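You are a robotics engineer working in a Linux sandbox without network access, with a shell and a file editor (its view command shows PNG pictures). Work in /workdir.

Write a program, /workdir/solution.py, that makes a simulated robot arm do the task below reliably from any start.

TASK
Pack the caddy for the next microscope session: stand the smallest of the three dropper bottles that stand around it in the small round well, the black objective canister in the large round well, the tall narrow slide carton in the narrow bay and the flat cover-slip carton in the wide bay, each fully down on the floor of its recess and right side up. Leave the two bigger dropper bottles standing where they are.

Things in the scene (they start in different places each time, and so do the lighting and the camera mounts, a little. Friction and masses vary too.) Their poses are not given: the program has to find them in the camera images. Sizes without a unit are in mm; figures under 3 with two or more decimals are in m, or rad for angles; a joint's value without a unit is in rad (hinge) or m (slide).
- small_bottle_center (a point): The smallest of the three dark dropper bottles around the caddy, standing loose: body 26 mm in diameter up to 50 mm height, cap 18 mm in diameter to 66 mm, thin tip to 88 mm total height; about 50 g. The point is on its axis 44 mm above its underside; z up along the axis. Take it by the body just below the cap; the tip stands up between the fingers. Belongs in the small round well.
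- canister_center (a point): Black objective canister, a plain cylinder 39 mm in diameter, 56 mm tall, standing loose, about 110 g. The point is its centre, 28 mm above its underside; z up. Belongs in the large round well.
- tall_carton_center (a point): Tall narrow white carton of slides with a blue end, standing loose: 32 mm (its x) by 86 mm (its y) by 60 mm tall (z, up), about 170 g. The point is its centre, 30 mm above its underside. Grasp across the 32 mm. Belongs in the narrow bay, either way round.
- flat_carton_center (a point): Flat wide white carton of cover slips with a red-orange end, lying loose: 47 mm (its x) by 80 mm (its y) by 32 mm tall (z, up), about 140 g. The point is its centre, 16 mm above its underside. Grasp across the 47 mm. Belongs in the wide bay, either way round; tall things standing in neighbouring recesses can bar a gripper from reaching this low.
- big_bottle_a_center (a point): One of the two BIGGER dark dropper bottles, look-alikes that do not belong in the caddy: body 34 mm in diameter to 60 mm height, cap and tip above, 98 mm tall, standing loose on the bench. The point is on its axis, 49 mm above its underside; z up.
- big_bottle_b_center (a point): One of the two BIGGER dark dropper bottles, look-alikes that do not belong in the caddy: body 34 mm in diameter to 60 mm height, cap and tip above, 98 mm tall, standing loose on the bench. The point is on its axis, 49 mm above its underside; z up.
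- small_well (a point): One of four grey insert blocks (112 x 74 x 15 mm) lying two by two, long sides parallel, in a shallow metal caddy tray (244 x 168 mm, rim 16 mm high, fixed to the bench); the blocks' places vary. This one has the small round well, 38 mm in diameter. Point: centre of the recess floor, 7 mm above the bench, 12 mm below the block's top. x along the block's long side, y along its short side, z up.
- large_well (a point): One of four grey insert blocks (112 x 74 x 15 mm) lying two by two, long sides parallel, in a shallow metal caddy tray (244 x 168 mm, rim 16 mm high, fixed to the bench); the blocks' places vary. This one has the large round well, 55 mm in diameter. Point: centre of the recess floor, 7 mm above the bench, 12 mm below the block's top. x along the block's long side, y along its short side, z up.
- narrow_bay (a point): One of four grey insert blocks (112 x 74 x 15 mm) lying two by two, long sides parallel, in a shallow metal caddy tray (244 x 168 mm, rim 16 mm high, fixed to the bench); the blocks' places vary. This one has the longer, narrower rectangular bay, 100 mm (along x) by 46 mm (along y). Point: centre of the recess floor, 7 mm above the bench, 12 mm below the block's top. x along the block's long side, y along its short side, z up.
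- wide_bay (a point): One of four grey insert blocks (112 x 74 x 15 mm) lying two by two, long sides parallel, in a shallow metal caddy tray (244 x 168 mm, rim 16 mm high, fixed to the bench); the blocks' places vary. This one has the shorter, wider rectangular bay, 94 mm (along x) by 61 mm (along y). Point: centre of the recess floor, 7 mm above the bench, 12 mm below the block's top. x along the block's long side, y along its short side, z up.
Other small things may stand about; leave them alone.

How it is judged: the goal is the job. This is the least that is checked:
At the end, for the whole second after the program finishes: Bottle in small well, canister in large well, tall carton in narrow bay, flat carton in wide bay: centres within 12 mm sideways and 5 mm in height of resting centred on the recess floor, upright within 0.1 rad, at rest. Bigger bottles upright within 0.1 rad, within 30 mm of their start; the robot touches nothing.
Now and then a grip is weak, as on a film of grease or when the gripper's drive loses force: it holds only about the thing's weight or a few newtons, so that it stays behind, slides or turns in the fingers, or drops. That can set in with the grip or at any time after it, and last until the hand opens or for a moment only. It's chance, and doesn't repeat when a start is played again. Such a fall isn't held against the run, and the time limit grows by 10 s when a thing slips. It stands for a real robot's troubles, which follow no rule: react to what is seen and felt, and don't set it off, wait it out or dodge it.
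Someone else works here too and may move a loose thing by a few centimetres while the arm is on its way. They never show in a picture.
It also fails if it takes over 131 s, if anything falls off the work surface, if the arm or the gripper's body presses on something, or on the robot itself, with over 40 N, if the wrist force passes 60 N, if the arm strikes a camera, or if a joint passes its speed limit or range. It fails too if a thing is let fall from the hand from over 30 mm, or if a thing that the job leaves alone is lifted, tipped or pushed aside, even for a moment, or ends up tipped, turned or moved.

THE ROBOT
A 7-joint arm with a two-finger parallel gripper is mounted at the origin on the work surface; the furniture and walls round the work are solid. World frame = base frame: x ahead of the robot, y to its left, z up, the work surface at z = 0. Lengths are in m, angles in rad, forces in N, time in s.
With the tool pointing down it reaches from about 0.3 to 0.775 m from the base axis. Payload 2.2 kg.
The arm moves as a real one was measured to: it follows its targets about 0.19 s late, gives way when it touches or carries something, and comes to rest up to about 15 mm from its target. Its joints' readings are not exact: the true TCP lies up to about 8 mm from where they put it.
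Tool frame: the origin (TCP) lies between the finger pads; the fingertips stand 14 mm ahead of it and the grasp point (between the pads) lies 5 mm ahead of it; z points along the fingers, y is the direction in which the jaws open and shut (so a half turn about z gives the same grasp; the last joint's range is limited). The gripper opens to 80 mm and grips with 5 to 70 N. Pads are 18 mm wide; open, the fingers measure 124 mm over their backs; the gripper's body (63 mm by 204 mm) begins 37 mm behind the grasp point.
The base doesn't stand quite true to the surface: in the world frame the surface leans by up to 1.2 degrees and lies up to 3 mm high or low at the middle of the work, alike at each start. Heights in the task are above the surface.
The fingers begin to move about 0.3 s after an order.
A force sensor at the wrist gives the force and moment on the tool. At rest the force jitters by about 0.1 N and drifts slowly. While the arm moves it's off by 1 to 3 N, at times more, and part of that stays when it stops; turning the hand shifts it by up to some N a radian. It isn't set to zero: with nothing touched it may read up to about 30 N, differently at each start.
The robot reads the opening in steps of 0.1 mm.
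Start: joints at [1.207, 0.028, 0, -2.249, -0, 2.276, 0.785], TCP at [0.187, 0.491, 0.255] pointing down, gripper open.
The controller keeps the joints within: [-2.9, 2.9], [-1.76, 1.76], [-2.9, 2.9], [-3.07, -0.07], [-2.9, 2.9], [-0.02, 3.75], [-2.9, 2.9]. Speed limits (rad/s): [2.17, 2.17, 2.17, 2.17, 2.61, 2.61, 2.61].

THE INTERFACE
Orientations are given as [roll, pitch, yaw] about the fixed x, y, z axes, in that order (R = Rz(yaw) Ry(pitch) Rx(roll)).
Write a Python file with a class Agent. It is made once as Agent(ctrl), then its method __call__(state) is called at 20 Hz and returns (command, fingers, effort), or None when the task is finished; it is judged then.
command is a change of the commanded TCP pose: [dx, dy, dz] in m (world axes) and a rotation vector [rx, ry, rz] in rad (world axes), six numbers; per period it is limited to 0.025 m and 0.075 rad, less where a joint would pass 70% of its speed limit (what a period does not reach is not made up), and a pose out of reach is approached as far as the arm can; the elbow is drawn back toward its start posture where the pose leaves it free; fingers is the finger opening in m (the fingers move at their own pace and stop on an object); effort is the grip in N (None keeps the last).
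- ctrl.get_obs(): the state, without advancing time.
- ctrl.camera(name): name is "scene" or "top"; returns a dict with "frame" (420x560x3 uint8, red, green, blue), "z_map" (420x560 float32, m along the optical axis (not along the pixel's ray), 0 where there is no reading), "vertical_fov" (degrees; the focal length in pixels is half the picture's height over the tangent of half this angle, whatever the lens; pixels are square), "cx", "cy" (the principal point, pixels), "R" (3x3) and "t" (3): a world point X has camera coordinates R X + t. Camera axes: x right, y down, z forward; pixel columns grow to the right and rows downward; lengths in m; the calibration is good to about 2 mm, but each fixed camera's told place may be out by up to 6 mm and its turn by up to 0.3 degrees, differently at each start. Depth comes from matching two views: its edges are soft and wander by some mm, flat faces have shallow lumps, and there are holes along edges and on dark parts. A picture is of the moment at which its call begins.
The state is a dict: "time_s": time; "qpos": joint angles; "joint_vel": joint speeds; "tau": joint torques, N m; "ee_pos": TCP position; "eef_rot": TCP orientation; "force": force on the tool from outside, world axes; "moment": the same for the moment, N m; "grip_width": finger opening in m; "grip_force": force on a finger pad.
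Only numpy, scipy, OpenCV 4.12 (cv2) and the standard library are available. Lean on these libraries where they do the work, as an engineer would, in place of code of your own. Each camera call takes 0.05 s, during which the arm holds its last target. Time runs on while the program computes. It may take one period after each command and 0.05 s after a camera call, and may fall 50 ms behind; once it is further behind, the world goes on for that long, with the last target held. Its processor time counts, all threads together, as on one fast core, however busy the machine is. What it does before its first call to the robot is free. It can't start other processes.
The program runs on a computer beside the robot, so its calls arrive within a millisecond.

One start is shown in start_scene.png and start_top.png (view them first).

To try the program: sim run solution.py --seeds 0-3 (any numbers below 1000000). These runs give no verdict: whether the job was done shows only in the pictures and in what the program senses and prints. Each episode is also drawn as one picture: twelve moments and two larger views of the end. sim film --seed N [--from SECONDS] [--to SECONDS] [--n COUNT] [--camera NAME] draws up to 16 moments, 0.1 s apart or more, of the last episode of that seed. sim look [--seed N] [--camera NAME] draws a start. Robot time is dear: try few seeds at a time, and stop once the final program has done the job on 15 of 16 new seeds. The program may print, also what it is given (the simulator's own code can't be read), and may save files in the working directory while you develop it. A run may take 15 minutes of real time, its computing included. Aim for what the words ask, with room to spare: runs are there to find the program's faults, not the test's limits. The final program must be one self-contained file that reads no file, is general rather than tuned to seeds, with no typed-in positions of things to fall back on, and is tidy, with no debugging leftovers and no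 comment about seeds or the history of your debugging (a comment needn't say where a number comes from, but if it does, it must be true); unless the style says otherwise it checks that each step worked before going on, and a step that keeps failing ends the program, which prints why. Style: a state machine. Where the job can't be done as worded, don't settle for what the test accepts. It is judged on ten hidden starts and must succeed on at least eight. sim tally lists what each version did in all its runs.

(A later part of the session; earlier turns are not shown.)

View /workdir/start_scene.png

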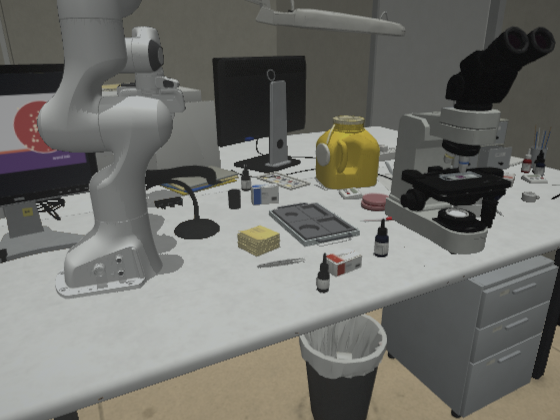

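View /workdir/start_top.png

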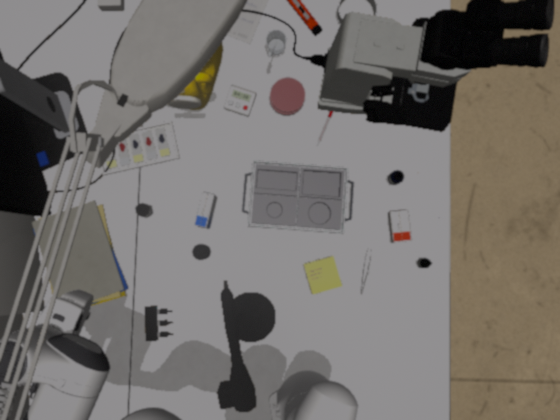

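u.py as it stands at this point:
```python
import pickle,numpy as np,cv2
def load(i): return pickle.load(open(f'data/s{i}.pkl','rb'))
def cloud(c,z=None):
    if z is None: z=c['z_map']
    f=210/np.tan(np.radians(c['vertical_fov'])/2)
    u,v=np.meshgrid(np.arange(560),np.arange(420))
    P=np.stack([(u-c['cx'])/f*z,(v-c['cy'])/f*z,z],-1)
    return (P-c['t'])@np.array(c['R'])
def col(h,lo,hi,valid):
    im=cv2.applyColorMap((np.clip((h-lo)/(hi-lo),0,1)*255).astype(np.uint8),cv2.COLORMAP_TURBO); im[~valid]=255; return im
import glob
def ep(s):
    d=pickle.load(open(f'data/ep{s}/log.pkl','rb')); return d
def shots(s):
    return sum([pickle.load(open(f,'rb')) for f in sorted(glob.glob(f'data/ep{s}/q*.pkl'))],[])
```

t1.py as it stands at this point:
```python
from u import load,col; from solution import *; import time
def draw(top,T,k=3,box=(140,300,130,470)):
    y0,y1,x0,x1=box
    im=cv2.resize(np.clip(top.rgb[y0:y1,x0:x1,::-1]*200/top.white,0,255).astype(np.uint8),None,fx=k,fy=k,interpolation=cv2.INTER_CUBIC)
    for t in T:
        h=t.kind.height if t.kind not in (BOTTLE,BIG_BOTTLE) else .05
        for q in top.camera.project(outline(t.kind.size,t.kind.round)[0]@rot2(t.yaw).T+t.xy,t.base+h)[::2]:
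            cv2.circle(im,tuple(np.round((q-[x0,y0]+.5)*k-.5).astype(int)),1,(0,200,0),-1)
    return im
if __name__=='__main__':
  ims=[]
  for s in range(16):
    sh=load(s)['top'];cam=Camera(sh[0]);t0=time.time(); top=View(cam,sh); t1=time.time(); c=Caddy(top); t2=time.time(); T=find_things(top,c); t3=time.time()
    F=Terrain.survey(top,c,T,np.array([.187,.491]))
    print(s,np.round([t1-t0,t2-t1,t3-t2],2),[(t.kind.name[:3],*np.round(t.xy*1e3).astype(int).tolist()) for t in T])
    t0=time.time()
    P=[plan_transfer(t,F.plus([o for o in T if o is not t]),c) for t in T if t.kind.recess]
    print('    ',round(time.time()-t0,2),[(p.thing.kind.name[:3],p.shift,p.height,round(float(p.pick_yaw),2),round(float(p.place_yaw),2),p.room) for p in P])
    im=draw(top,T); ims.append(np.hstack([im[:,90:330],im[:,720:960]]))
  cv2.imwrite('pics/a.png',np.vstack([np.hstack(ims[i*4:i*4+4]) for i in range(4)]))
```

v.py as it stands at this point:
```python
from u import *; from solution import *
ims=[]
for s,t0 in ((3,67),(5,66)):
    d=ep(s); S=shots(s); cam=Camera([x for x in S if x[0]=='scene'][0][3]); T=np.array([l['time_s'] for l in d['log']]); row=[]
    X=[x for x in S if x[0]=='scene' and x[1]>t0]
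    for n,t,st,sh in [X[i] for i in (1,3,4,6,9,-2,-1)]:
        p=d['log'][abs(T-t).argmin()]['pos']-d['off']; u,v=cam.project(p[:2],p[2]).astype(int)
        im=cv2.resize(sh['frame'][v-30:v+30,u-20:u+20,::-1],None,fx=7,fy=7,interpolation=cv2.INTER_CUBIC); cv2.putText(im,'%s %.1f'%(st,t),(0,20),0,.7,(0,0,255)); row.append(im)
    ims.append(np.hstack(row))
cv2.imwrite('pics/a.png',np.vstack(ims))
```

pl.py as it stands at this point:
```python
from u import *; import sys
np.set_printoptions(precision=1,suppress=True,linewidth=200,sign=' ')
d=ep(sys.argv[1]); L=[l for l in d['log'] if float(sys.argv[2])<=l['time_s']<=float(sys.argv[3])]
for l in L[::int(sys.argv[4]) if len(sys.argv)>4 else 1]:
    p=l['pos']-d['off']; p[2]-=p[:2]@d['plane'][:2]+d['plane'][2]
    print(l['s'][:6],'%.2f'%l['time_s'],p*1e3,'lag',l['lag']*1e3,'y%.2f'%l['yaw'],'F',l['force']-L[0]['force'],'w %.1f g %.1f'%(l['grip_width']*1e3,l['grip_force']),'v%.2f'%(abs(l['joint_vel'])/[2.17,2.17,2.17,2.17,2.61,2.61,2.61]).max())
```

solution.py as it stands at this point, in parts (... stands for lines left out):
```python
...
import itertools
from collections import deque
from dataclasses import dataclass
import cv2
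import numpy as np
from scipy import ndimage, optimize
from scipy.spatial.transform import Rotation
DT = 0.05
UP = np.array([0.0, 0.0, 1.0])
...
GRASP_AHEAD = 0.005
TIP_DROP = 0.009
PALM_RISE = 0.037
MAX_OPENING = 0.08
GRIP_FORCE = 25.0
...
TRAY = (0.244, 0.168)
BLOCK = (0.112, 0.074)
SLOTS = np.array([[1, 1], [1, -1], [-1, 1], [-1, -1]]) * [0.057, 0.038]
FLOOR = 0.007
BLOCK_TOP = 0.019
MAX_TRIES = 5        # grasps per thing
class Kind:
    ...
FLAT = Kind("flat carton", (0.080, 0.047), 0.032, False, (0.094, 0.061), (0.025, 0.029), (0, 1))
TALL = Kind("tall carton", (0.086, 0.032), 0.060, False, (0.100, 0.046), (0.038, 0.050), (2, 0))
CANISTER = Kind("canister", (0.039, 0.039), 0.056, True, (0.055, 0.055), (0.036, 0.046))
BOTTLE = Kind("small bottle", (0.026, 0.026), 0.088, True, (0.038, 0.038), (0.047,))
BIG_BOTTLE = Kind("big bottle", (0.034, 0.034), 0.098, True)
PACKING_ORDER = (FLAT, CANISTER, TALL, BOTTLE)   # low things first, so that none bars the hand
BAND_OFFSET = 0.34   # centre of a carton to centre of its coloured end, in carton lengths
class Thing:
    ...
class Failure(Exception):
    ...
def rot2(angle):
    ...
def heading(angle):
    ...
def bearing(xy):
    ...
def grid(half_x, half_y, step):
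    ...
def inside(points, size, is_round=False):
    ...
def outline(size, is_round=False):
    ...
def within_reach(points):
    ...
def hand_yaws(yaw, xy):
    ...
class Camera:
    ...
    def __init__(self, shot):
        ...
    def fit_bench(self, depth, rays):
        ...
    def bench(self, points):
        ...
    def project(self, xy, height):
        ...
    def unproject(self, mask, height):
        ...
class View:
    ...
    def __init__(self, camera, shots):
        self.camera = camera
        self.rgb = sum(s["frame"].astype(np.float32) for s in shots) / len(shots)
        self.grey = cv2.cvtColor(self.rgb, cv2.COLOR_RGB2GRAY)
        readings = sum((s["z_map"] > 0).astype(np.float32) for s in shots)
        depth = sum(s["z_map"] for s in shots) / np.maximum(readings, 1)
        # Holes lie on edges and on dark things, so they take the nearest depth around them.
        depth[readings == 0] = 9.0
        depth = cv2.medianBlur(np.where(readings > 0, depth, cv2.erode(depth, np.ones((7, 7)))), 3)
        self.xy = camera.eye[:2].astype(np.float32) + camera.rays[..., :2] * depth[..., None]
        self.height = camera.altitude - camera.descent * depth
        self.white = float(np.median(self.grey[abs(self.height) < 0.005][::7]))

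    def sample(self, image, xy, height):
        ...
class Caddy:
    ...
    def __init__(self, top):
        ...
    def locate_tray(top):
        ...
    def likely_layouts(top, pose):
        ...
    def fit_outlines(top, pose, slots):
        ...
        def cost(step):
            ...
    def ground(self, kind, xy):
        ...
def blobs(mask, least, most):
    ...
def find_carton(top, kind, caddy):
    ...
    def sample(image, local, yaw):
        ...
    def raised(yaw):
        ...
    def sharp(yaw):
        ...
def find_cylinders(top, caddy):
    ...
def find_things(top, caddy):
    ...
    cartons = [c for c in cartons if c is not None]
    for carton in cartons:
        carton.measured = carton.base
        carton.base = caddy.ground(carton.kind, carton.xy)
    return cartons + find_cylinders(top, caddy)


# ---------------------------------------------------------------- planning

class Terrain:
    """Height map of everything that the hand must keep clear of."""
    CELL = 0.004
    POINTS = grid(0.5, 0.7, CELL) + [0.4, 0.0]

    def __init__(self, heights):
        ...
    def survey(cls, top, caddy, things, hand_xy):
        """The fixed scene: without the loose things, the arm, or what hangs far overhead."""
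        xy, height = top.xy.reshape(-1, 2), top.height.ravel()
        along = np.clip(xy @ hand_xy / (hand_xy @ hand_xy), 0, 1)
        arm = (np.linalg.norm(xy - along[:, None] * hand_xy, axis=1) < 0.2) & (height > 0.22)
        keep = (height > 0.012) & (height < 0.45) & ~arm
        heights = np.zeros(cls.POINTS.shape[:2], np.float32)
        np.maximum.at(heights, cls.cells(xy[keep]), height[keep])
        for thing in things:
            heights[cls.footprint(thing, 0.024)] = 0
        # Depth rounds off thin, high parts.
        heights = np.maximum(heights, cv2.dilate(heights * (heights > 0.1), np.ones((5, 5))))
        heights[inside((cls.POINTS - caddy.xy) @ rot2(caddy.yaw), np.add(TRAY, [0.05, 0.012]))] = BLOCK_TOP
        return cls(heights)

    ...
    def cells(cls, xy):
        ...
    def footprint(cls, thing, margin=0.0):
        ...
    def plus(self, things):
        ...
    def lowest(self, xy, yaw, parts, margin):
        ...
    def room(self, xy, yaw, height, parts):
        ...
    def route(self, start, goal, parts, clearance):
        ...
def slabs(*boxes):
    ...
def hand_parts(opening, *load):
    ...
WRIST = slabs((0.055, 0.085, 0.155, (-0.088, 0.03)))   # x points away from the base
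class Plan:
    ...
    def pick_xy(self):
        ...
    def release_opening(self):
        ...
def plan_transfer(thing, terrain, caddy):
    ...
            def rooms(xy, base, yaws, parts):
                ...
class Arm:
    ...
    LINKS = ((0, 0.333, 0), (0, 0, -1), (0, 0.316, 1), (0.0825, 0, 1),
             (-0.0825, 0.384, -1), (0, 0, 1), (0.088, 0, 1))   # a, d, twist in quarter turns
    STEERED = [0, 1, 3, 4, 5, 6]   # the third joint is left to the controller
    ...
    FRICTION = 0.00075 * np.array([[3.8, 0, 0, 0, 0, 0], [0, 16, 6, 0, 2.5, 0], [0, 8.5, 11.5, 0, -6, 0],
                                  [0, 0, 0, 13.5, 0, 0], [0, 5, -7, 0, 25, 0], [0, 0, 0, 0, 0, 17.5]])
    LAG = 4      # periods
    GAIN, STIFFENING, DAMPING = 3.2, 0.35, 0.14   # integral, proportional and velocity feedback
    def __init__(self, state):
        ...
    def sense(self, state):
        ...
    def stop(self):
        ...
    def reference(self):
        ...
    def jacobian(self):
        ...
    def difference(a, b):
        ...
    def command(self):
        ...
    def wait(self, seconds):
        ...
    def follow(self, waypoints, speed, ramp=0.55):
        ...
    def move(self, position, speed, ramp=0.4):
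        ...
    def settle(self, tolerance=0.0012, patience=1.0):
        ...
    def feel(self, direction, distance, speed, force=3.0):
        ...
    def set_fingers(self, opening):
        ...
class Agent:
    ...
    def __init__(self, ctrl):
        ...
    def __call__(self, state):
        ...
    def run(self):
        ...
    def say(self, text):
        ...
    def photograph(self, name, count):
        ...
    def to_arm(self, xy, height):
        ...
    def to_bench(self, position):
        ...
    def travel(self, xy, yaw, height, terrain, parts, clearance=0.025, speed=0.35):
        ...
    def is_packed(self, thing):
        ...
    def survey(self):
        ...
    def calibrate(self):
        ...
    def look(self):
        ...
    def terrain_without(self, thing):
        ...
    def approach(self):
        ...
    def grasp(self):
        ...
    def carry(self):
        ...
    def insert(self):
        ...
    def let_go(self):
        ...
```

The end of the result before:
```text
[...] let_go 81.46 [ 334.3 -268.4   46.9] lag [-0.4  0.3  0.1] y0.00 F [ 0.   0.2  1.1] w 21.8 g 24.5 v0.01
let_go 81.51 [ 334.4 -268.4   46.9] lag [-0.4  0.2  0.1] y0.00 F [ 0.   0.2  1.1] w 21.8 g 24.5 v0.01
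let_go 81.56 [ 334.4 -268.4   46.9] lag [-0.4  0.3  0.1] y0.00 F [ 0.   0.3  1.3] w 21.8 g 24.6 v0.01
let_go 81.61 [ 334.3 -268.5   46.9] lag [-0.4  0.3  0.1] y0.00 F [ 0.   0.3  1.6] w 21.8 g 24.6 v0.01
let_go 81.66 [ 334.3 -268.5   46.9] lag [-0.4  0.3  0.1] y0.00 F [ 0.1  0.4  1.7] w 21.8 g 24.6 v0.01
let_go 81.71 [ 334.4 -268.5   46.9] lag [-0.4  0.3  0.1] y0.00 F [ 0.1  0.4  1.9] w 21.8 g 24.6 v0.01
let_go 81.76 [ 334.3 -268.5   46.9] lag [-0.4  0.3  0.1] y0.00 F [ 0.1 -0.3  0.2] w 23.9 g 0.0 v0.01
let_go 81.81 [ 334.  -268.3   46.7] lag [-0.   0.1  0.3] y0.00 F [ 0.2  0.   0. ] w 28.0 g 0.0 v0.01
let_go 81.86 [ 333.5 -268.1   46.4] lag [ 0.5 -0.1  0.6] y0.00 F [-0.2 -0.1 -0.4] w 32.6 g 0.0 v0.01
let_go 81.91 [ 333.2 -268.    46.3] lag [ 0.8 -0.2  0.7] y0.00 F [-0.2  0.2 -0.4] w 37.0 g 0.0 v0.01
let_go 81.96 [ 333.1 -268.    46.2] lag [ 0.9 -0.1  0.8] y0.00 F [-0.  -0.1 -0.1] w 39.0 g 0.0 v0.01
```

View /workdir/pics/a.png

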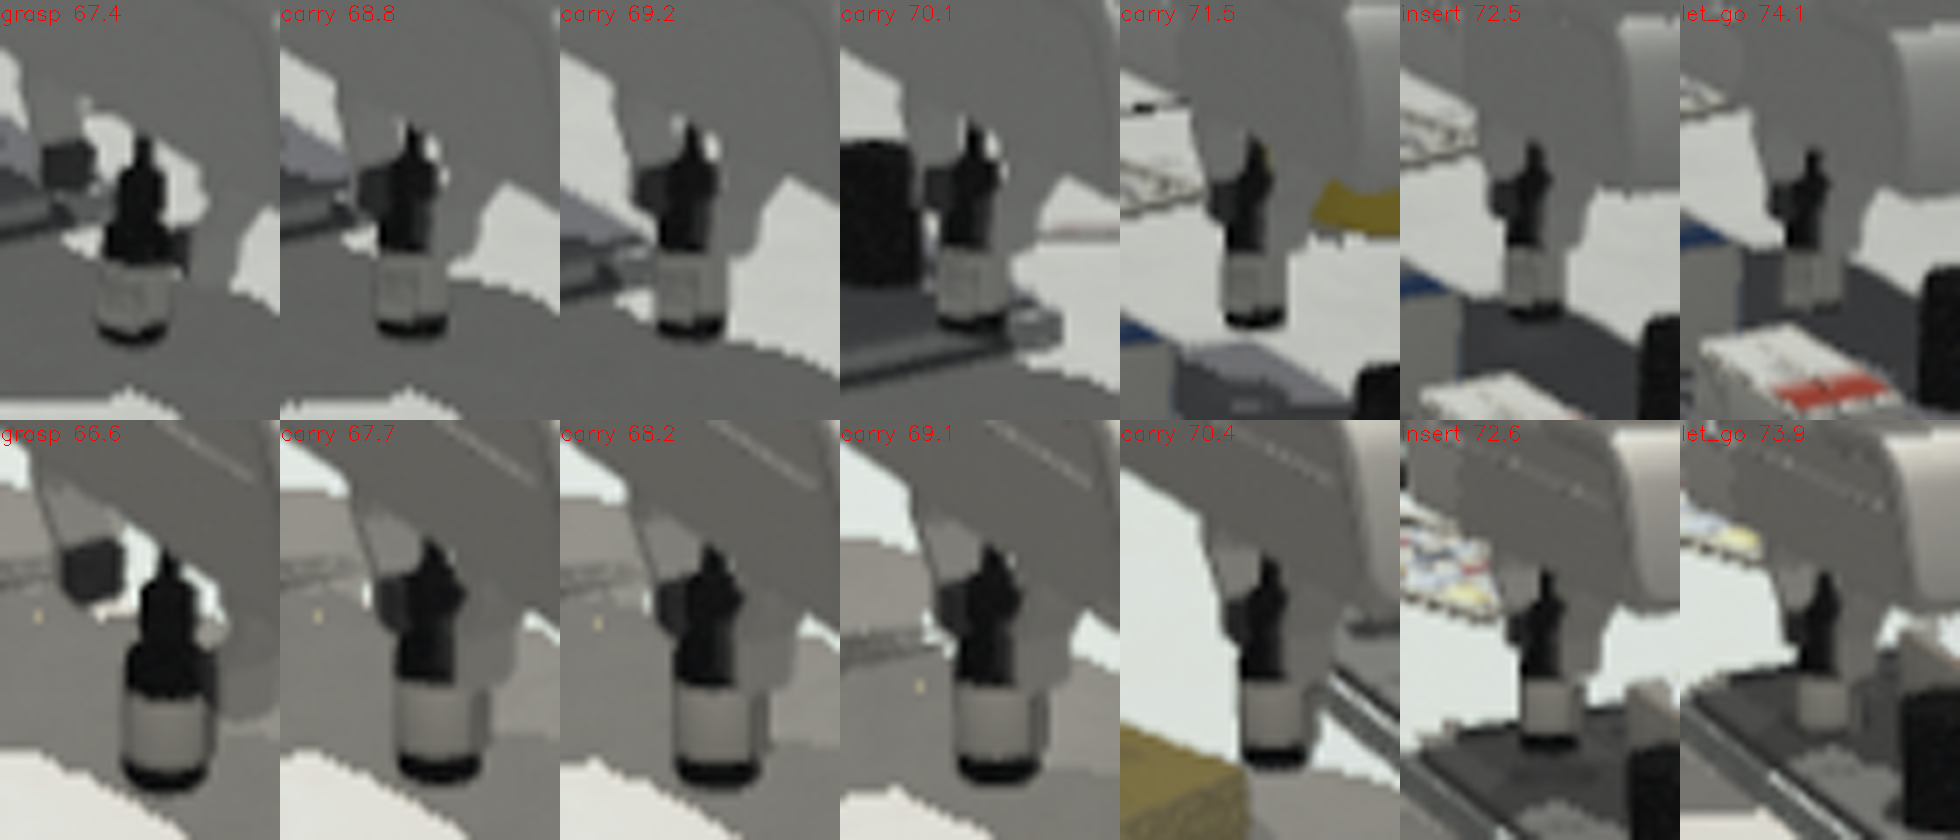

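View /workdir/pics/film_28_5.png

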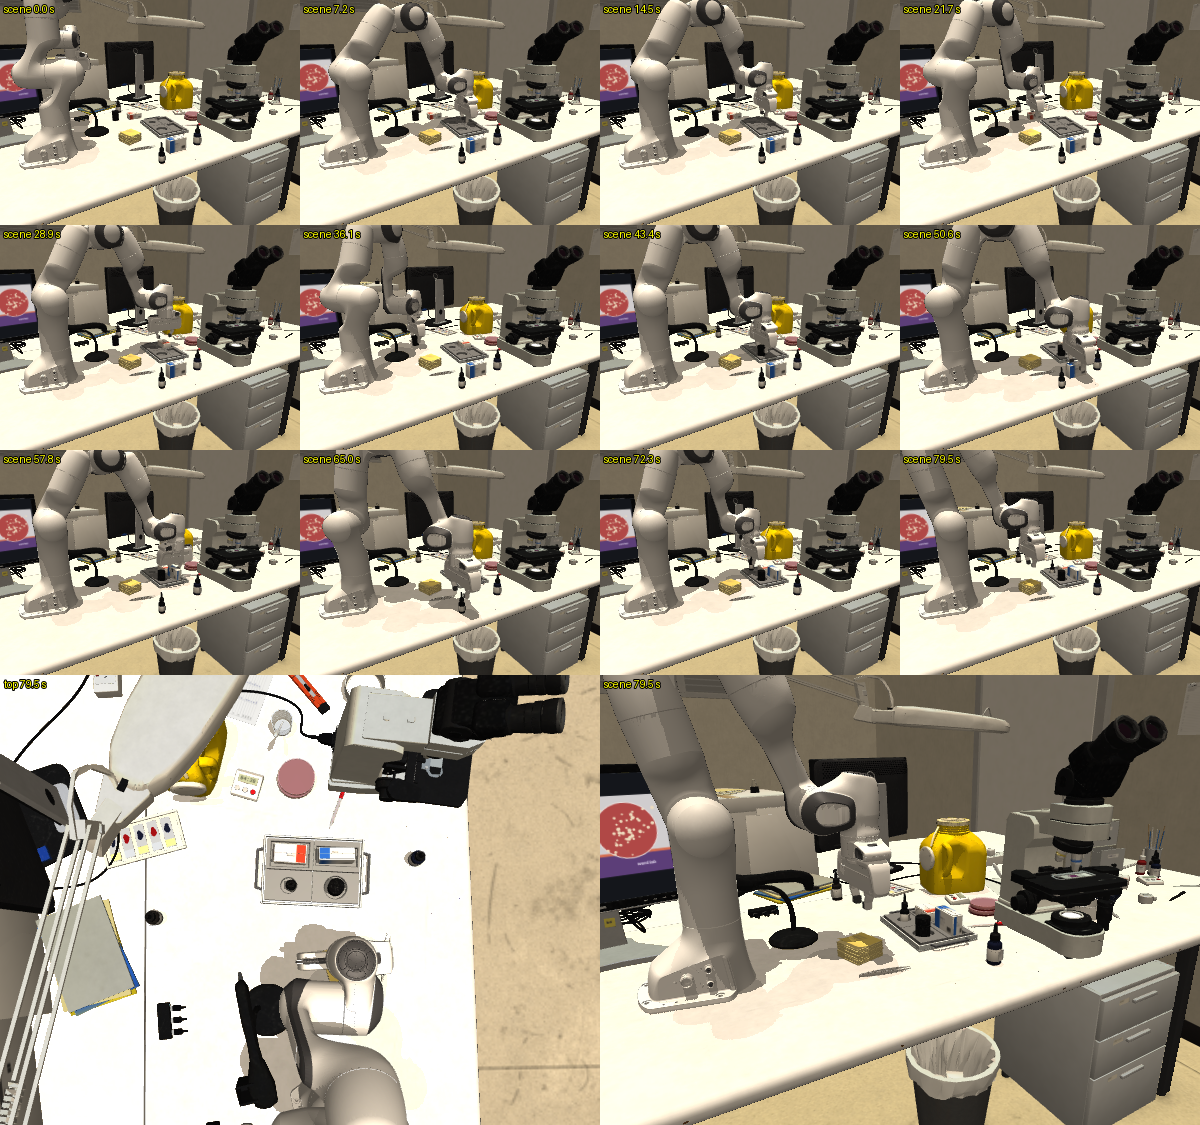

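```bash
cd /workdir; cat > v.py <<'E'
from u import *; from solution import *; from t1 import draw
ims=[]
for s in (2,3,5,4):
    d=ep(s); S=[x for x in shots(s) if x[0]=='top']; cam=Camera(S[0][3]); top=View(cam,[x[3] for x in S[1:7]]); c=Caddy(top)
    top=View(cam,[x[3] for x in S[-4:]]); T=find_things(top,c)
    u,v=cam.project(c.xy,0).astype(int); box=(v-40,v+40,u-55,u+55);k=8
    im=draw(top,T,k,box)
    for kd in PACKING_ORDER:
      for q in cam.project(outline(kd.recess,kd.round)[0]@rot2(c.yaw).T+c.recess[kd],.019): cv2.circle(im,tuple(np.round((q-[box[2],box[0]]+.5)*k-.5).astype(int)),1,(0,0,255),-1)
    ims.append(im)
    # first finger contact
    L=d['log']
    for i in range(1,len(L)):
        if L[i]['s']=='grasp' and L[i]['grip_force']>0 and L[i-1]['grip_force']==0: print(s,L[i]['k'],np.round(L[i]['pos'][:2],2),[(round(l['grip_width']*1e3,1),round(l['grip_force'],1)) for l in L[i-1:i+4]])
cv2.imwrite('pics/a.png',np.vstack([np.hstack(ims[:2]),np.hstack(ims[2:])]))
E
python3 v.py; python3 pl.py 5 73.2 75.5 1
```

View /workdir/pics/a.png

```text
2 flat carton [ 0.45 -0.22] [(54.4, 0.0), (49.3, 0.1), (46.0, 25.0), (46.0, 25.0), (46.0, 25.0)]
2 canister [ 0.34 -0.28] [(43.4, 0.0), (38.6, 24.4), (38.6, 25.0), (38.6, 25.0), (38.6, 25.0)]
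2 tall carton [0.46 0.27] [(36.4, 0.0), (31.3, 0.4), (29.7, 25.0), (29.7, 25.0), (29.7, 25.0)]
2 small bottle [ 0.57 -0.22] [(30.3, 0.0), (25.4, 0.1), (22.6, 24.9), (22.5, 24.9), (22.5, 24.9)]
3 flat carton [0.46 0.25] [(49.3, 0.0), (46.0, 24.9), (46.0, 24.9), (46.0, 24.9), (46.0, 24.9)]
3 canister [0.37 0.27] [(48.3, 0.0), (43.4, 1.0), (38.6, 24.3), (38.4, 25.0), (38.4, 25.0)]
3 tall carton [ 0.44 -0.22] [(36.4, 0.0), (31.3, 0.3), (29.9, 24.7), (29.9, 24.7), (29.9, 24.7)]
3 small bottle [ 0.54 -0.19] [(40.3, 0.0), (35.4, 0.1), (30.3, 0.1), (25.4, 0.1), (22.8, 23.5)]
5 flat carton [0.47 0.25] [(54.4, 0.0), (49.3, 0.1), (46.1, 24.8), (46.1, 24.8), (46.1, 24.8)]
5 canister [0.36 0.28] [(48.3, 0.0), (43.4, 0.3), (38.6, 24.2), (38.4, 25.0), (38.4, 25.0)]
5 tall carton [ 0.44 -0.23] [(36.4, 0.0), (31.3, 0.3), (29.9, 24.7), (29.9, 24.7), (29.9, 24.7)]
5 small bottle [ 0.34 -0.27] [(40.3, 0.0), (35.4, 0.0), (30.3, 0.1), (25.4, 0.1), (22.2, 24.8)]
4 flat carton [ 0.44 -0.21] [(59.3, 0.0), (54.4, 0.4), (49.3, 0.2), (46.0, 25.0), (46.0, 25.0)]
4 canister [0.36 0.27] [(43.4, 0.0), (38.6, 24.2), (38.4, 25.0), (38.4, 25.0), (38.4, 25.0)]
4 tall carton [0.47 0.27] [(31.3, 0.0), (29.7, 25.0), (29.7, 25.0), (29.7, 25.0), (29.7, 25.0)]
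4 small bottle [ 0.34 -0.27] [(40.3, 0.0), (35.4, 0.2), (30.3, 0.1), (25.4, 0.1), (21.9, 24.4)]
4 small bottle [ 0.34 -0.27] [(40.3, 0.0), (35.4, 0.1), (30.3, 0.1), (25.4, 0.1), (21.9, 24.1)]
4 small bottle [ 0.34 -0.26] [(40.3, 0.0), (35.4, 0.2), (30.3, 0.1), (25.4, 0.1), (21.8, 24.2)]
4 small bottle [ 0.34 -0.26] [(35.4, 0.0), (30.3, 0.1), (25.4, 0.1), (21.8, 24.2), (21.6, 24.3)]
4 small bottle [ 0.34 -0.25] [(40.3, 0.0), (35.4, 0.2), (30.3, 0.1), (25.4, 0.1), (22.0, 24.7)]
insert 73.21 [ 495.9   92.3   69.9] lag [ 0.4 -0.3 -1.7] y0.00 F [ 0.  0.  0.] w 22.2 g 24.8 v0.04
insert 73.26 [ 495.9   91.6   68.3] lag [ 0.4  0.4 -1.3] y0.00 F [ 0.6 -0.3 -0.6] w 22.2 g 24.8 v0.04
insert 73.31 [ 496.2   91.    67. ] lag [ 0.1  1.  -1.2] y0.00 F [ 0.5  0.4 -0.2] w 22.2 g 24.8 v0.03
insert 73.36 [ 496.6   90.6   66. ] lag [-0.2  1.4 -1.5] y0.00 F [ 0.2  0.3  0.2] w 22.2 g 24.8 v0.03
insert 73.41 [ 496.7   90.6   65. ] lag [-0.4  1.4 -1.8] y0.00 F [-0.2  0.1 -0. ] w 22.2 g 24.8 v0.03
insert 73.46 [ 496.5   90.9   63.9] lag [-0.2  1.1 -1.9] y0.00 F [ 0.3 -0.5  0.1] w 22.2 g 24.8 v0.03
insert 73.51 [ 496.3   91.4   62.6] lag [ 0.1  0.6 -1.8] y0.00 F [ 0.1  0.2  0.5] w 22.2 g 24.8 v0.03
insert 73.56 [ 496.1   91.8   61.2] lag [ 0.2  0.2 -1.7] y0.00 F [ 0.2  0.   0.1] w 22.2 g 24.8 v0.03
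insert 73.61 [ 496.1   92.1   59.8] lag [ 0.2 -0.1 -1.6] y0.00 F [-0.2  0.5  0.2] w 22.2 g 24.8 v0.03
insert 73.66 [ 496.1   92.1   58.5] lag [ 0.2 -0.1 -1.5] y0.00 F [-0.3  0.4 -0.1] w 22.2 g 24.8 v0.03
insert 73.71 [ 496.1   91.8   57.2] lag [ 0.2  0.2 -1.5] y0.00 F [-0.2  0.5  0.2] w 22.2 g 24.8 v0.03
insert 73.76 [ 496.2   91.6   56.1] lag [ 0.1  0.4 -1.6] y0.00 F [-0.2 -0.  -0. ] w 22.2 g 24.8 v0.03
insert 73.81 [ 496.4   91.4   54.9] lag [-0.1  0.6 -1.6] y0.00 F [ 0.2  0.3 -0.2] w 22.2 g 24.8 v0.03
insert 73.86 [ 496.5   91.4   53.7] lag [-0.2  0.6 -1.7] y0.00 F [ 0.1  0.2  0.3] w 22.2 g 24.8 v0.03
let_go 73.91 [ 496.8   91.5   52.8] lag [ 0. -0.  0.] y0.00 F [-0.7 -0.6  6.1] w 22.2 g 25.2 v0.02
let_go 74.01 [ 497.5   91.5   53. ] lag [-0.6 -0.1 -0.1] y0.00 F [-1.1 -0.5  3.9] w 22.2 g 25.0 v0.01
let_go 74.06 [ 497.5   91.6   53. ] lag [-0.7 -0.1 -0.1] y0.00 F [-1.1 -0.4  3.6] w 22.2 g 25.0 v0.00
let_go 74.11 [ 497.5   91.5   53. ] lag [-0.7 -0.1 -0.1] y0.00 F [-0.9 -0.1  3.4] w 22.2 g 25.0 v0.00
let_go 74.16 [ 497.5   91.5   53. ] lag [-0.7 -0.1 -0.2] y0.00 F [-0.8 -0.1  2.9] w 22.2 g 25.0 v0.00
let_go 74.21 [ 497.5   91.5   53. ] lag [-0.7 -0.1 -0.2] y0.00 F [-0.8 -0.3  3. ] w 22.2 g 25.0 v0.00
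let_go 74.26 [ 497.5   91.5   53. ] lag [-0.7 -0.1 -0.2] y0.00 F [-0.7 -0.1  3. ] w 22.2 g 25.0 v0.00
let_go 74.31 [ 497.5   91.5   53. ] lag [-0.7 -0.1 -0.2] y0.00 F [-0.8 -0.2  3. ] w 22.2 g 25.0 v0.00
let_go 74.36 [ 497.5   91.5   53. ] lag [-0.7 -0.1 -0.2] y0.00 F [-0.6 -0.2  2.9] w 22.2 g 24.9 v0.00
let_go 74.41 [ 497.5   91.6   53. ] lag [-0.7 -0.1 -0.2] y0.00 F [ 0.1 -0.   0.4] w 24.4 g 0.0 v0.01
let_go 74.46 [ 497.3   91.5   52.9] lag [-0.5 -0.1 -0.1] y0.00 F [-0.   0.   0.3] w 28.4 g 0.0 v0.01
let_go 74.51 [ 497.2   91.6   52.9] lag [-0.4 -0.1 -0.1] y0.00 F [-0.3  0.1  0.2] w 33.1 g 0.0 v0.01
let_go 74.56 [ 497.2   91.6   52.9] lag [-0.4 -0.2 -0.1] y0.00 F [-0.   0.1  0. ] w 37.3 g 0.0 v0.01
let_go 74.61 [ 497.2   91.7   52.9] lag [-0.3 -0.2 -0. ] y0.00 F [-0.  -0.   0.2] w 39.0 g 0.0 v0.01
let_go 74.66 [ 497.1   91.8   52.9] lag [-0.3 -0.3 -0. ] y0.00 F [-0.   0.1  0.3] w 39.7 g 0.0 v0.01
let_go 74.71 [ 497.    91.9   52.8] lag [-0.2 -0.4  0. ] y0.00 F [-0.2 -0.   0.2] w 39.9 g 0.0 v0.01
let_go 74.76 [ 497.    92.    52.8] lag [-0.1 -0.5  0. ] y0.00 F [ 0.  -0.   0.4] w 40.0 g 0.0 v0.01
let_go 74.81 [ 496.9   92.    52.8] lag [-0.1 -0.5  0. ] y0.00 F [ 0.   0.1  0.4] w 40.0 g 0.0 v0.01
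let_go 74.86 [ 496.9   92.    52.8] lag [-0.1 -0.5  0. ] y0.00 F [-0.   0.   0.4] w 40.0 g 0.0 v0.01
let_go 74.91 [ 496.9   91.9   52.8] lag [-0.1 -0.4  0.2] y0.00 F [ 0.1  0.   0.5] w 40.0 g 0.0 v0.01
let_go 74.96 [ 496.9   91.8   52.8] lag [-0.1 -0.3  0.7] y0.00 F [ 0.   0.1  0.4] w 40.0 g 0.0 v0.01
let_go 75.01 [ 496.9   91.6   53. ] lag [-0.1 -0.1  1.8] y0.00 F [ 0.3  0.2  0.2] w 40.0 g 0.0 v0.01
let_go 75.06 [ 497.    91.5   53.6] lag [-0.2  0.   3.6] y0.00 F [ 0.2 -0.1  0. ] w 40.0 g 0.0 v0.02
let_go 75.11 [ 497.    91.4   54.9] lag [-0.2  0.1  5.9] y0.00 F [-0.1  0.4  0. ] w 40.0 g 0.0 v0.04
let_go 75.16 [ 497.1   91.4   57.3] lag [-0.3  0.1  8.2] y0.00 F [ 0.6 -0.2 -1.7] w 40.0 g 0.0 v0.07
let_go 75.21 [ 497.5   91.5   61. ] lag [-0.7 -0.  10. ] y0.00 F [ 0.9  0.3 -0.9] w 40.0 g 0.0 v0.10
let_go 75.26 [ 498.1   91.8   66. ] lag [-1.2 -0.3 10.8] y0.00 F [ 0.5  0.9 -0.7] w 40.0 g 0.0 v0.12
let_go 75.31 [ 498.8   92.1   72.1] lag [-2.  -0.6 10.7] y0.00 F [ 0.4  0.3 -0.6] w 40.0 g 0.0 v0.14
let_go 75.36 [ 499.4   92.3   78.7] lag [-2.6 -0.8 10.1] y0.00 F [ 0.8  1.8 -0.5] w 40.0 g 0.0 v0.15
let_go 75.41 [ 499.9   92.4   85.3] lag [-3.1 -1.   9.5] y0.00 F [ 0.1  0.1 -0.2] w 40.0 g 0.0 v0.14
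let_go 75.46 [ 500.    92.4   91.5] lag [-3.2 -0.9  9.3] y0.00 F [-0.   0.2  0.3] w 40.0 g 0.0 v0.14
```

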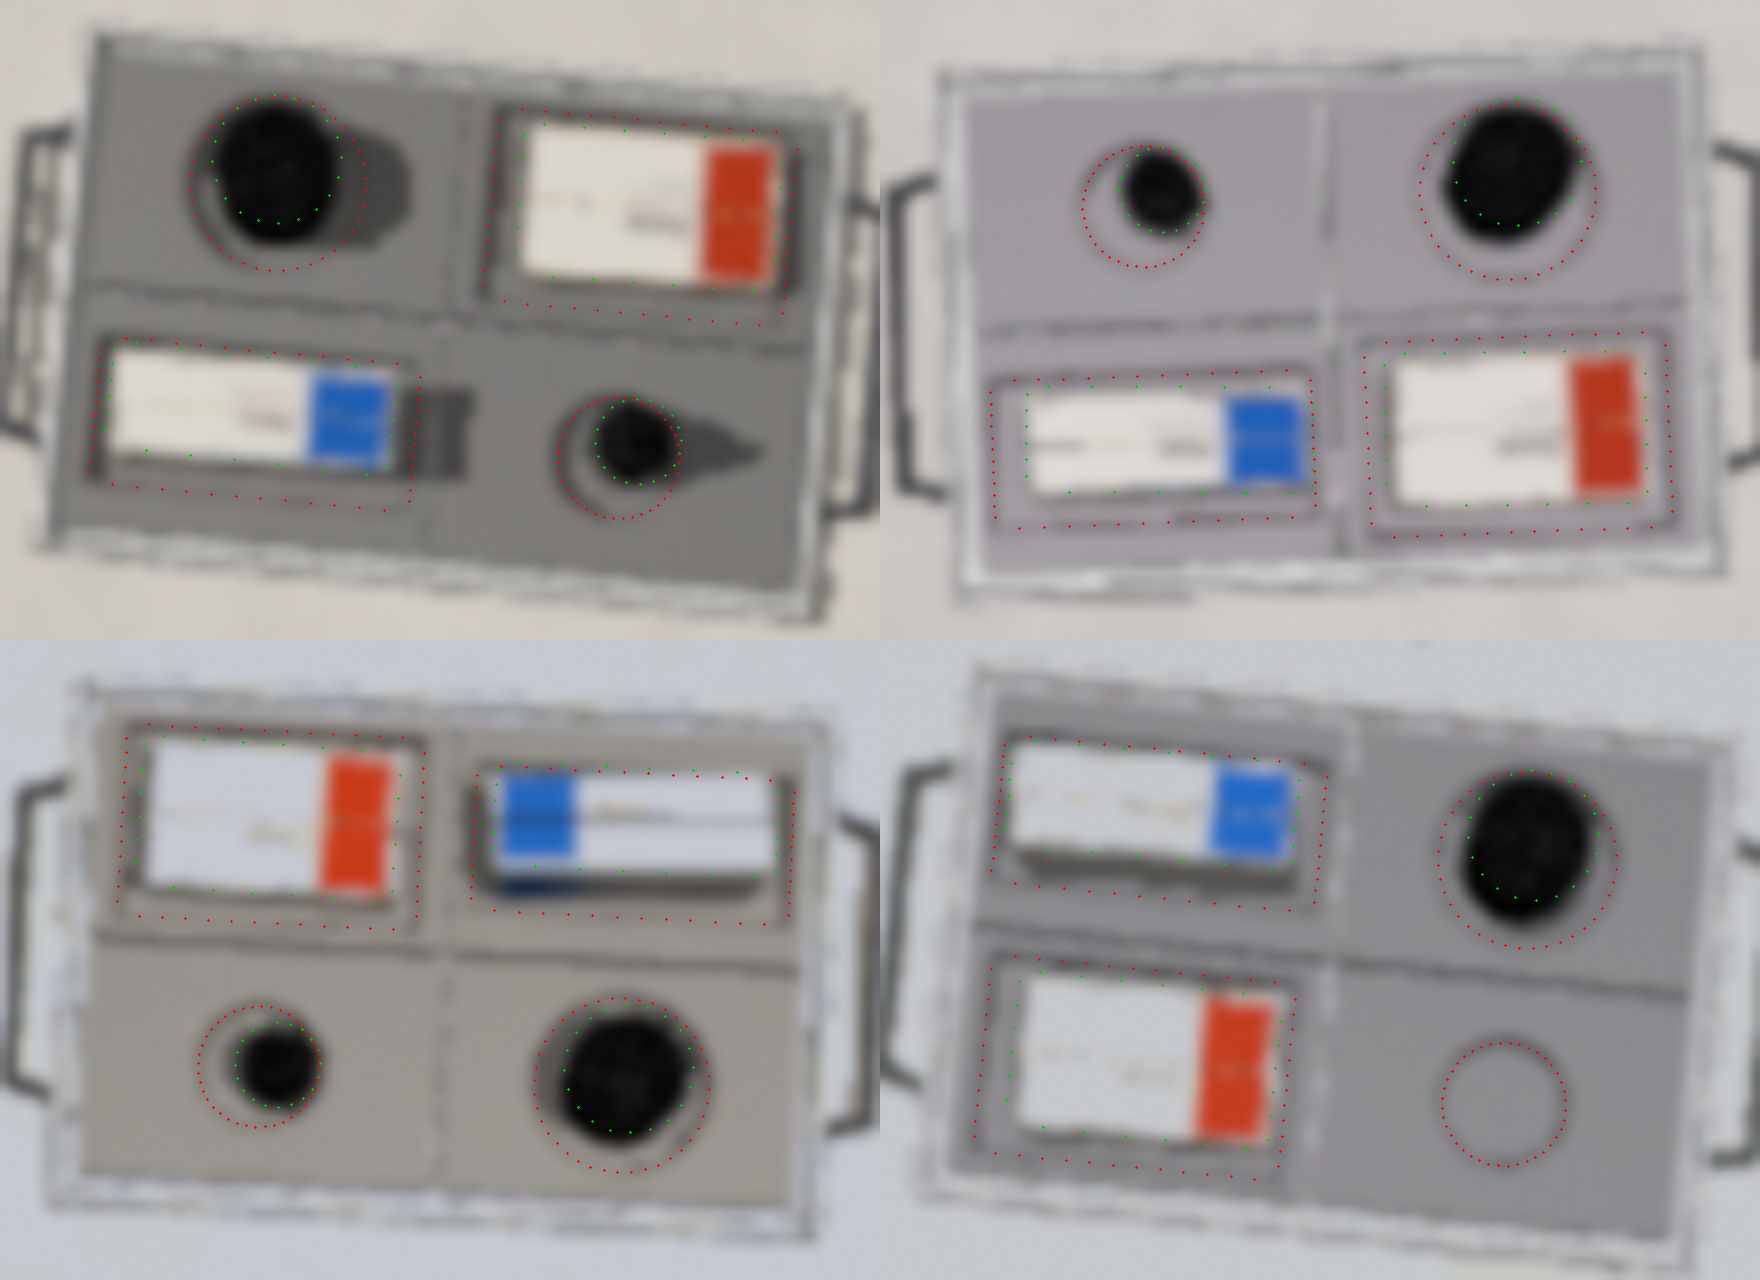

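```bash
cd /workdir; python3 - <<'E'
s=open('/workdir/solution.py').read()
def rep(a,b):
    global s
    assert a in s,a
    s=s.replace(a,b)
rep('''        keep = (height > 0.012) & (height < 0.45) & ~arm
''','''        # Along the edge of something overhead, depth strays anywhere between it and the bench.
        overhead = cv2.dilate((top.height > 0.45).astype(np.uint8), np.ones((15, 15), np.uint8)).ravel() > 0
        keep = (height > 0.012) & ~overhead & ~arm
''')
rep('''# ---------------------------------------------------------------- planning
''','''class Watch:
    """Tells from the scene camera whether a thing has left the place where it was."""

    def __init__(self, scene, thing):
        self.kind = thing.kind
        rise = scene.height - thing.base
        local = (scene.xy - thing.xy) @ rot2(thing.yaw).astype(np.float32)
        self.pixels = inside(local, np.add(self.kind.size, 0.05), self.kind.round)
        self.pixels &= (rise > -0.005) & (rise < 0.8 * self.kind.height)
        mark = self.mark(scene)
        if self.pixels.any():
            strongest = np.percentile(mark[self.pixels], 96)
            if self.kind.band:
                strong, self.faint = max(0.6 * strongest, 0.12), 0.3 * strongest
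            else:
                strong, self.faint = min(strongest - 12, -0.1 * scene.white) if False else strongest - 12, strongest - 28
            self.pixels &= mark > strong
        self.depth = scene.depth

    def mark(self, scene):
        """What sets the thing apart even in the arm's shadow: its colour, or its darkness."""
        if self.kind.band:
            strong, weak = (scene.rgb[..., channel] for channel in self.kind.band)
            return (strong - weak) / (strong + weak + 20)
        return -scene.grey

    def change(self, scene):
        nearer = self.depth - scene.depth
        hidden = cv2.dilate((nearer > 0.05).astype(np.uint8), np.ones((5, 5), np.uint8)) > 0
        seen = self.pixels & ~hidden
        if seen.sum() < 12:
            return seen.sum(), None, None
        return seen.sum(), np.mean(self.mark(scene)[seen] < self.faint), np.median(nearer[seen])


# ---------------------------------------------------------------- planning
''')
rep("min(strongest - 12, -0.1 * scene.white) if False else strongest - 12","strongest - 12")
rep("        self.xy = camera.eye[:2]","        self.depth = depth\n        self.xy = camera.eye[:2]")
open('/workdir/solution.py','w').write(s)
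E
cat > v.py <<'E'
from u import *; from solution import *; from t1 import draw
for s in (2,3,4,5):
    d=ep(s); A=shots(s); S=[x for x in A if x[0]=='top']; cam=Camera(S[0][3]); top=View(cam,[x[3] for x in S[1:7]]); c=Caddy(top); T0=find_things(top,c)
    F=Terrain.survey(top,c,T0,np.array([.187,.491]))
    print('max terrain in work zone',F.heights[(abs(F.POINTS[...,0]-.48)<.14)&(abs(F.POINTS[...,1])<.42)].max())
    C=[x for x in A if x[0]=='scene']; sc=Camera(C[0][3]); TT=np.array([l['time_s'] for l in d['log']])
    first=View(sc,[C[0][3]])
    for i in range(4):
        sh=S[7+4*i:11+4*i]; T=find_things(View(cam,[x[3] for x in sh]),c); t0=sh[0][1]
        X=[x for x in C if x[1]>=t0]; ref=View(sc,[X[0][3]])
        if i==0: print('  since start',[(t.kind.name[:4],*np.round(np.array(Watch(first,t).change(ref),float),3).tolist()) for t in T0 if t.kind.recess])
        g=[x for x in X if x[2]=='grasp'][0]; hov=[x for x in X if x[1]<g[1]-1.9][-1]
        print(s,d['log'][abs(TT-g[1]).argmin()]['k'],[(t.kind.name[:4],*np.round(np.array(Watch(ref,t).change(View(sc,[hov[3]])),float),3).tolist()) for t in T if t.base==0 and t.kind.recess])
        K=[x for x in X if x[2]=='carry']
        if K:
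          t=[t for t in T if t.kind.name==d['log'][abs(TT-g[1]).argmin()]['k']][0]; w=Watch(View(sc,[K[0][3]]),t)
          print('      lift',[(round(d['log'][abs(TT-x[1]).argmin()]['pos'][2]-d['log'][abs(TT-K[0][1]).argmin()]['pos'][2],3),*np.round(np.array(w.change(View(sc,[x[3]])),float),2).tolist()) for x in K[1:4]])
E
python3 v.py | sed 's/np.float64//g'
```

```text
max terrain in work zone 0.040207267
  since start [('flat', 63.0, 0.0, 0.002), ('tall', 0.0, nan, nan), ('smal', 96.0, 0.99, -0.091), ('cani', 264.0, 0.0, 0.002)]
2 flat carton [('flat', 62.0, 0.0, -0.0), ('tall', 7.0, nan, nan), ('smal', 50.0, 0.0, -0.002), ('cani', 270.0, 0.0, -0.002)]
      lift [((-0.0), 59.0, 0.0, 0.0), ((0.01), 59.0, 0.41, 0.0), ((0.013), 59.0, 0.63, -0.01)]
2 canister [('tall', 63.0, 0.0, -0.002), ('smal', 75.0, 0.0, 0.001), ('cani', 273.0, 0.0, -0.001)]
      lift [((0.0), 219.0, 0.0, -0.0), ((0.001), 225.0, 0.03, -0.0), ((0.011), 225.0, 0.32, -0.0)]
2 tall carton [('tall', 14.0, 0.0, -0.008), ('smal', 87.0, 0.0, -0.002)]
      lift [((0.001), 67.0, 0.0, -0.0), ((0.012), 67.0, 0.25, -0.0), ((0.013), 67.0, 0.81, 0.01)]
2 small bottle [('smal', 86.0, 0.0, 0.001)]
      lift [((0.002), 53.0, 0.08, -0.0), ((0.039), 53.0, 0.96, -0.01), ((0.037), 53.0, 0.89, -0.01)]
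max terrain in work zone 0.038890243
  since start [('flat', 0.0, nan, nan), ('tall', 112.0, 0.0, 0.001), ('smal', 84.0, 1.0, -0.097), ('cani', 118.0, 0.0, 0.0)]
3 flat carton [('flat', 0.0, nan, nan), ('tall', 112.0, 0.0, -0.0), ('smal', 81.0, 0.0, -0.001), ('cani', 132.0, 0.0, -0.001)]
      lift [((0.0), 31.0, 0.0, -0.0), ((0.01), 31.0, 0.55, -0.01), ((0.013), 31.0, 0.58, -0.0)]
3 canister [('tall', 109.0, 0.0, -0.001), ('smal', 86.0, 0.0, -0.001), ('cani', 100.0, 0.0, -0.003)]
      lift [((0.0), 86.0, 0.0, -0.01), ((0.011), 86.0, 0.36, -0.02), ((0.013), 81.0, 0.93, -0.04)]
3 tall carton [('tall', 112.0, 0.0, -0.001), ('smal', 63.0, 0.0, 0.0)]
      lift [((-0.0), 110.0, 0.0, -0.0), ((0.011), 105.0, 0.27, -0.0), ((0.019), 105.0, 0.49, -0.01)]
3 small bottle [('smal', 79.0, 0.0, -0.001)]
      lift [((0.0), 87.0, 0.0, -0.0), ((0.024), 87.0, 0.72, 0.0), ((0.026), 87.0, 0.79, 0.0)]
max terrain in work zone 0.039272904
  since start [('flat', 65.0, 0.0, 0.0), ('tall', 0.0, nan, nan), ('cani', 125.0, 0.0, -0.002), ('smal', 151.0, 0.0, 0.0)]
4 flat carton [('flat', 62.0, 0.0, 0.003), ('tall', 0.0, nan, nan), ('cani', 135.0, 0.0, -0.002), ('smal', 135.0, 0.0, 0.0)]
      lift [((0.001), 58.0, 0.0, 0.0), ((0.012), 58.0, 0.43, -0.0), ((0.016), 58.0, 1.0, -0.03)]
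4 canister [('tall', 84.0, 0.0, 0.001), ('cani', 142.0, 0.0, -0.0), ('smal', 156.0, 0.0, -0.0)]
      lift [((0.0), 105.0, 0.0, -0.0), ((0.009), 105.0, 0.29, -0.0), ((0.013), 105.0, 0.33, 0.0)]
4 tall carton [('tall', 9.0, nan, nan), ('smal', 160.0, 0.0, -0.001)]
      lift [((-0.0), 84.0, 0.0, -0.0), ((0.005), 84.0, 0.14, -0.0), ((0.062), 84.0, 1.0, -0.08)]
4 small bottle [('smal', 145.0, 0.0, 0.0)]
max terrain in work zone 0.03931439
  since start [('flat', 1.0, nan, nan), ('tall', 155.0, 0.0, -0.0), ('cani', 133.0, 0.0, -0.001), ('smal', 122.0, 0.0, -0.001)]
5 flat carton [('flat', 16.0, 0.0, -0.004), ('tall', 160.0, 0.0, -0.0), ('cani', 104.0, 0.0, 0.001), ('smal', 152.0, 0.0, -0.001)]
      lift [((0.0), 41.0, 0.0, -0.0), ((0.019), 41.0, 0.78, -0.03), ((0.023), 41.0, 0.85, -0.03)]
5 canister [('tall', 157.0, 0.0, 0.002), ('cani', 130.0, 0.0, -0.002), ('smal', 132.0, 0.0, 0.002)]
      lift [((0.0), 103.0, 0.0, 0.0), ((0.001), 109.0, 0.0, 0.0), ((0.011), 109.0, 0.28, 0.0)]
5 tall carton [('tall', 161.0, 0.0, -0.0), ('smal', 132.0, 0.0, 0.0)]
      lift [((0.0), 141.0, 0.0, 0.0), ((0.012), 141.0, 0.23, 0.0), ((0.012), 141.0, 0.45, -0.01)]
5 small bottle [('smal', 154.0, 0.0, -0.001)]
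      lift [((0.0), 114.0, 0.0, 0.0), ((0.001), 123.0, 0.04, 0.0), ((0.012), 123.0, 0.54, 0.01)]
```

```bash
cd /workdir; python3 - <<'E'
s=open('/workdir/solution.py').read()
a=s.index("        rise = scene.height - thing.base"); b=s.index("        mark = self.mark(scene)")
s=s[:a]+'''        rim = outline(np.add(self.kind.size, 0.02), self.kind.round)[0] @ rot2(thing.yaw).T + thing.xy
        corners = np.vstack([scene.camera.project(rim, thing.base + h) for h in (-0.008, 0.8 * self.kind.height)])
        area = cv2.fillConvexPoly(np.zeros(scene.depth.shape, np.uint8), cv2.convexHull(np.int32(corners)), 1)
        self.pixels = (area > 0) & (np.linalg.norm(scene.xy - thing.xy, axis=-1) < 0.12)
'''+s[b:]
s=s.replace("np.percentile(mark[self.pixels], 96)","np.sort(mark[self.pixels])[-12:].mean()")
open('/workdir/solution.py','w').write(s)
E
python3 v.py | sed 's/np.float64//g' | grep -v lift; cat > v2.py <<'E'
from u import *; from solution import *
ims=[]
for s in (2,3,4,5):
    A=shots(s); C=[x for x in A if x[0]=='scene']
    ims.append(np.vstack([cv2.resize(x[3]['frame'][150:230,200:320,::-1],None,fx=4,fy=4) for x in (C[0],C[1])]))
cv2.imwrite('pics/a.png',np.hstack(ims))
E
python3 v2.py
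```

View /workdir/pics/a.png

```text
max terrain in work zone 0.040207267
  since start [('flat', 110.0, 0.0, 0.002), ('tall', 0.0, nan, nan), ('smal', 96.0, 0.99, -0.091), ('cani', 406.0, 0.0, 0.001)]
2 flat carton [('flat', 110.0, 0.0, -0.0), ('tall', 6.0, nan, nan), ('smal', 49.0, 0.0, -0.002), ('cani', 442.0, 0.0, -0.002)]
2 canister [('tall', 76.0, 0.0, -0.002), ('smal', 73.0, 0.0, 0.001), ('cani', 431.0, 0.0, -0.0)]
2 tall carton [('tall', 17.0, 0.0, -0.013), ('smal', 87.0, 0.0, -0.002)]
2 small bottle [('smal', 82.0, 0.0, 0.001)]
max terrain in work zone 0.038890243
  since start [('flat', 0.0, nan, nan), ('tall', 151.0, 0.0, 0.001), ('smal', 84.0, 1.0, -0.096), ('cani', 159.0, 0.0, 0.0)]
3 flat carton [('flat', 1.0, nan, nan), ('tall', 142.0, 0.0, -0.0), ('smal', 81.0, 0.0, -0.001), ('cani', 172.0, 0.0, -0.002)]
3 canister [('tall', 146.0, 0.0, -0.001), ('smal', 86.0, 0.0, -0.001), ('cani', 138.0, 0.0, -0.006)]
3 tall carton [('tall', 152.0, 0.0, -0.001), ('smal', 63.0, 0.0, 0.0)]
3 small bottle [('smal', 79.0, 0.0, -0.001)]
max terrain in work zone 0.039272904
  since start [('flat', 86.0, 0.0, 0.001), ('tall', 0.0, nan, nan), ('cani', 174.0, 0.0, -0.002), ('smal', 149.0, 0.0, 0.0)]
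4 flat carton [('flat', 74.0, 0.0, -0.003), ('tall', 1.0, nan, nan), ('cani', 185.0, 0.0, -0.002), ('smal', 134.0, 0.0, 0.0)]
4 canister [('tall', 97.0, 0.0, 0.0), ('cani', 179.0, 0.0, 0.0), ('smal', 161.0, 0.0, -0.0)]
4 tall carton [('tall', 20.0, 0.0, -0.012), ('smal', 158.0, 0.0, -0.001)]
4 small bottle [('smal', 140.0, 0.0, 0.0)]
max terrain in work zone 0.03931439
  since start [('flat', 1.0, nan, nan), ('tall', 203.0, 0.0, -0.001), ('cani', 185.0, 0.0, -0.002), ('smal', 118.0, 0.0, -0.001)]
5 flat carton [('flat', 17.0, 0.0, -0.011), ('tall', 197.0, 0.0, -0.0), ('cani', 120.0, 0.0, 0.001), ('smal', 138.0, 0.0, -0.001)]
5 canister [('tall', 200.0, 0.0, 0.002), ('cani', 167.0, 0.0, -0.003), ('smal', 127.0, 0.0, 0.002)]
5 tall carton [('tall', 206.0, 0.0, -0.0), ('smal', 125.0, 0.0, 0.0)]
5 small bottle [('smal', 147.0, 0.0, -0.001)]
```

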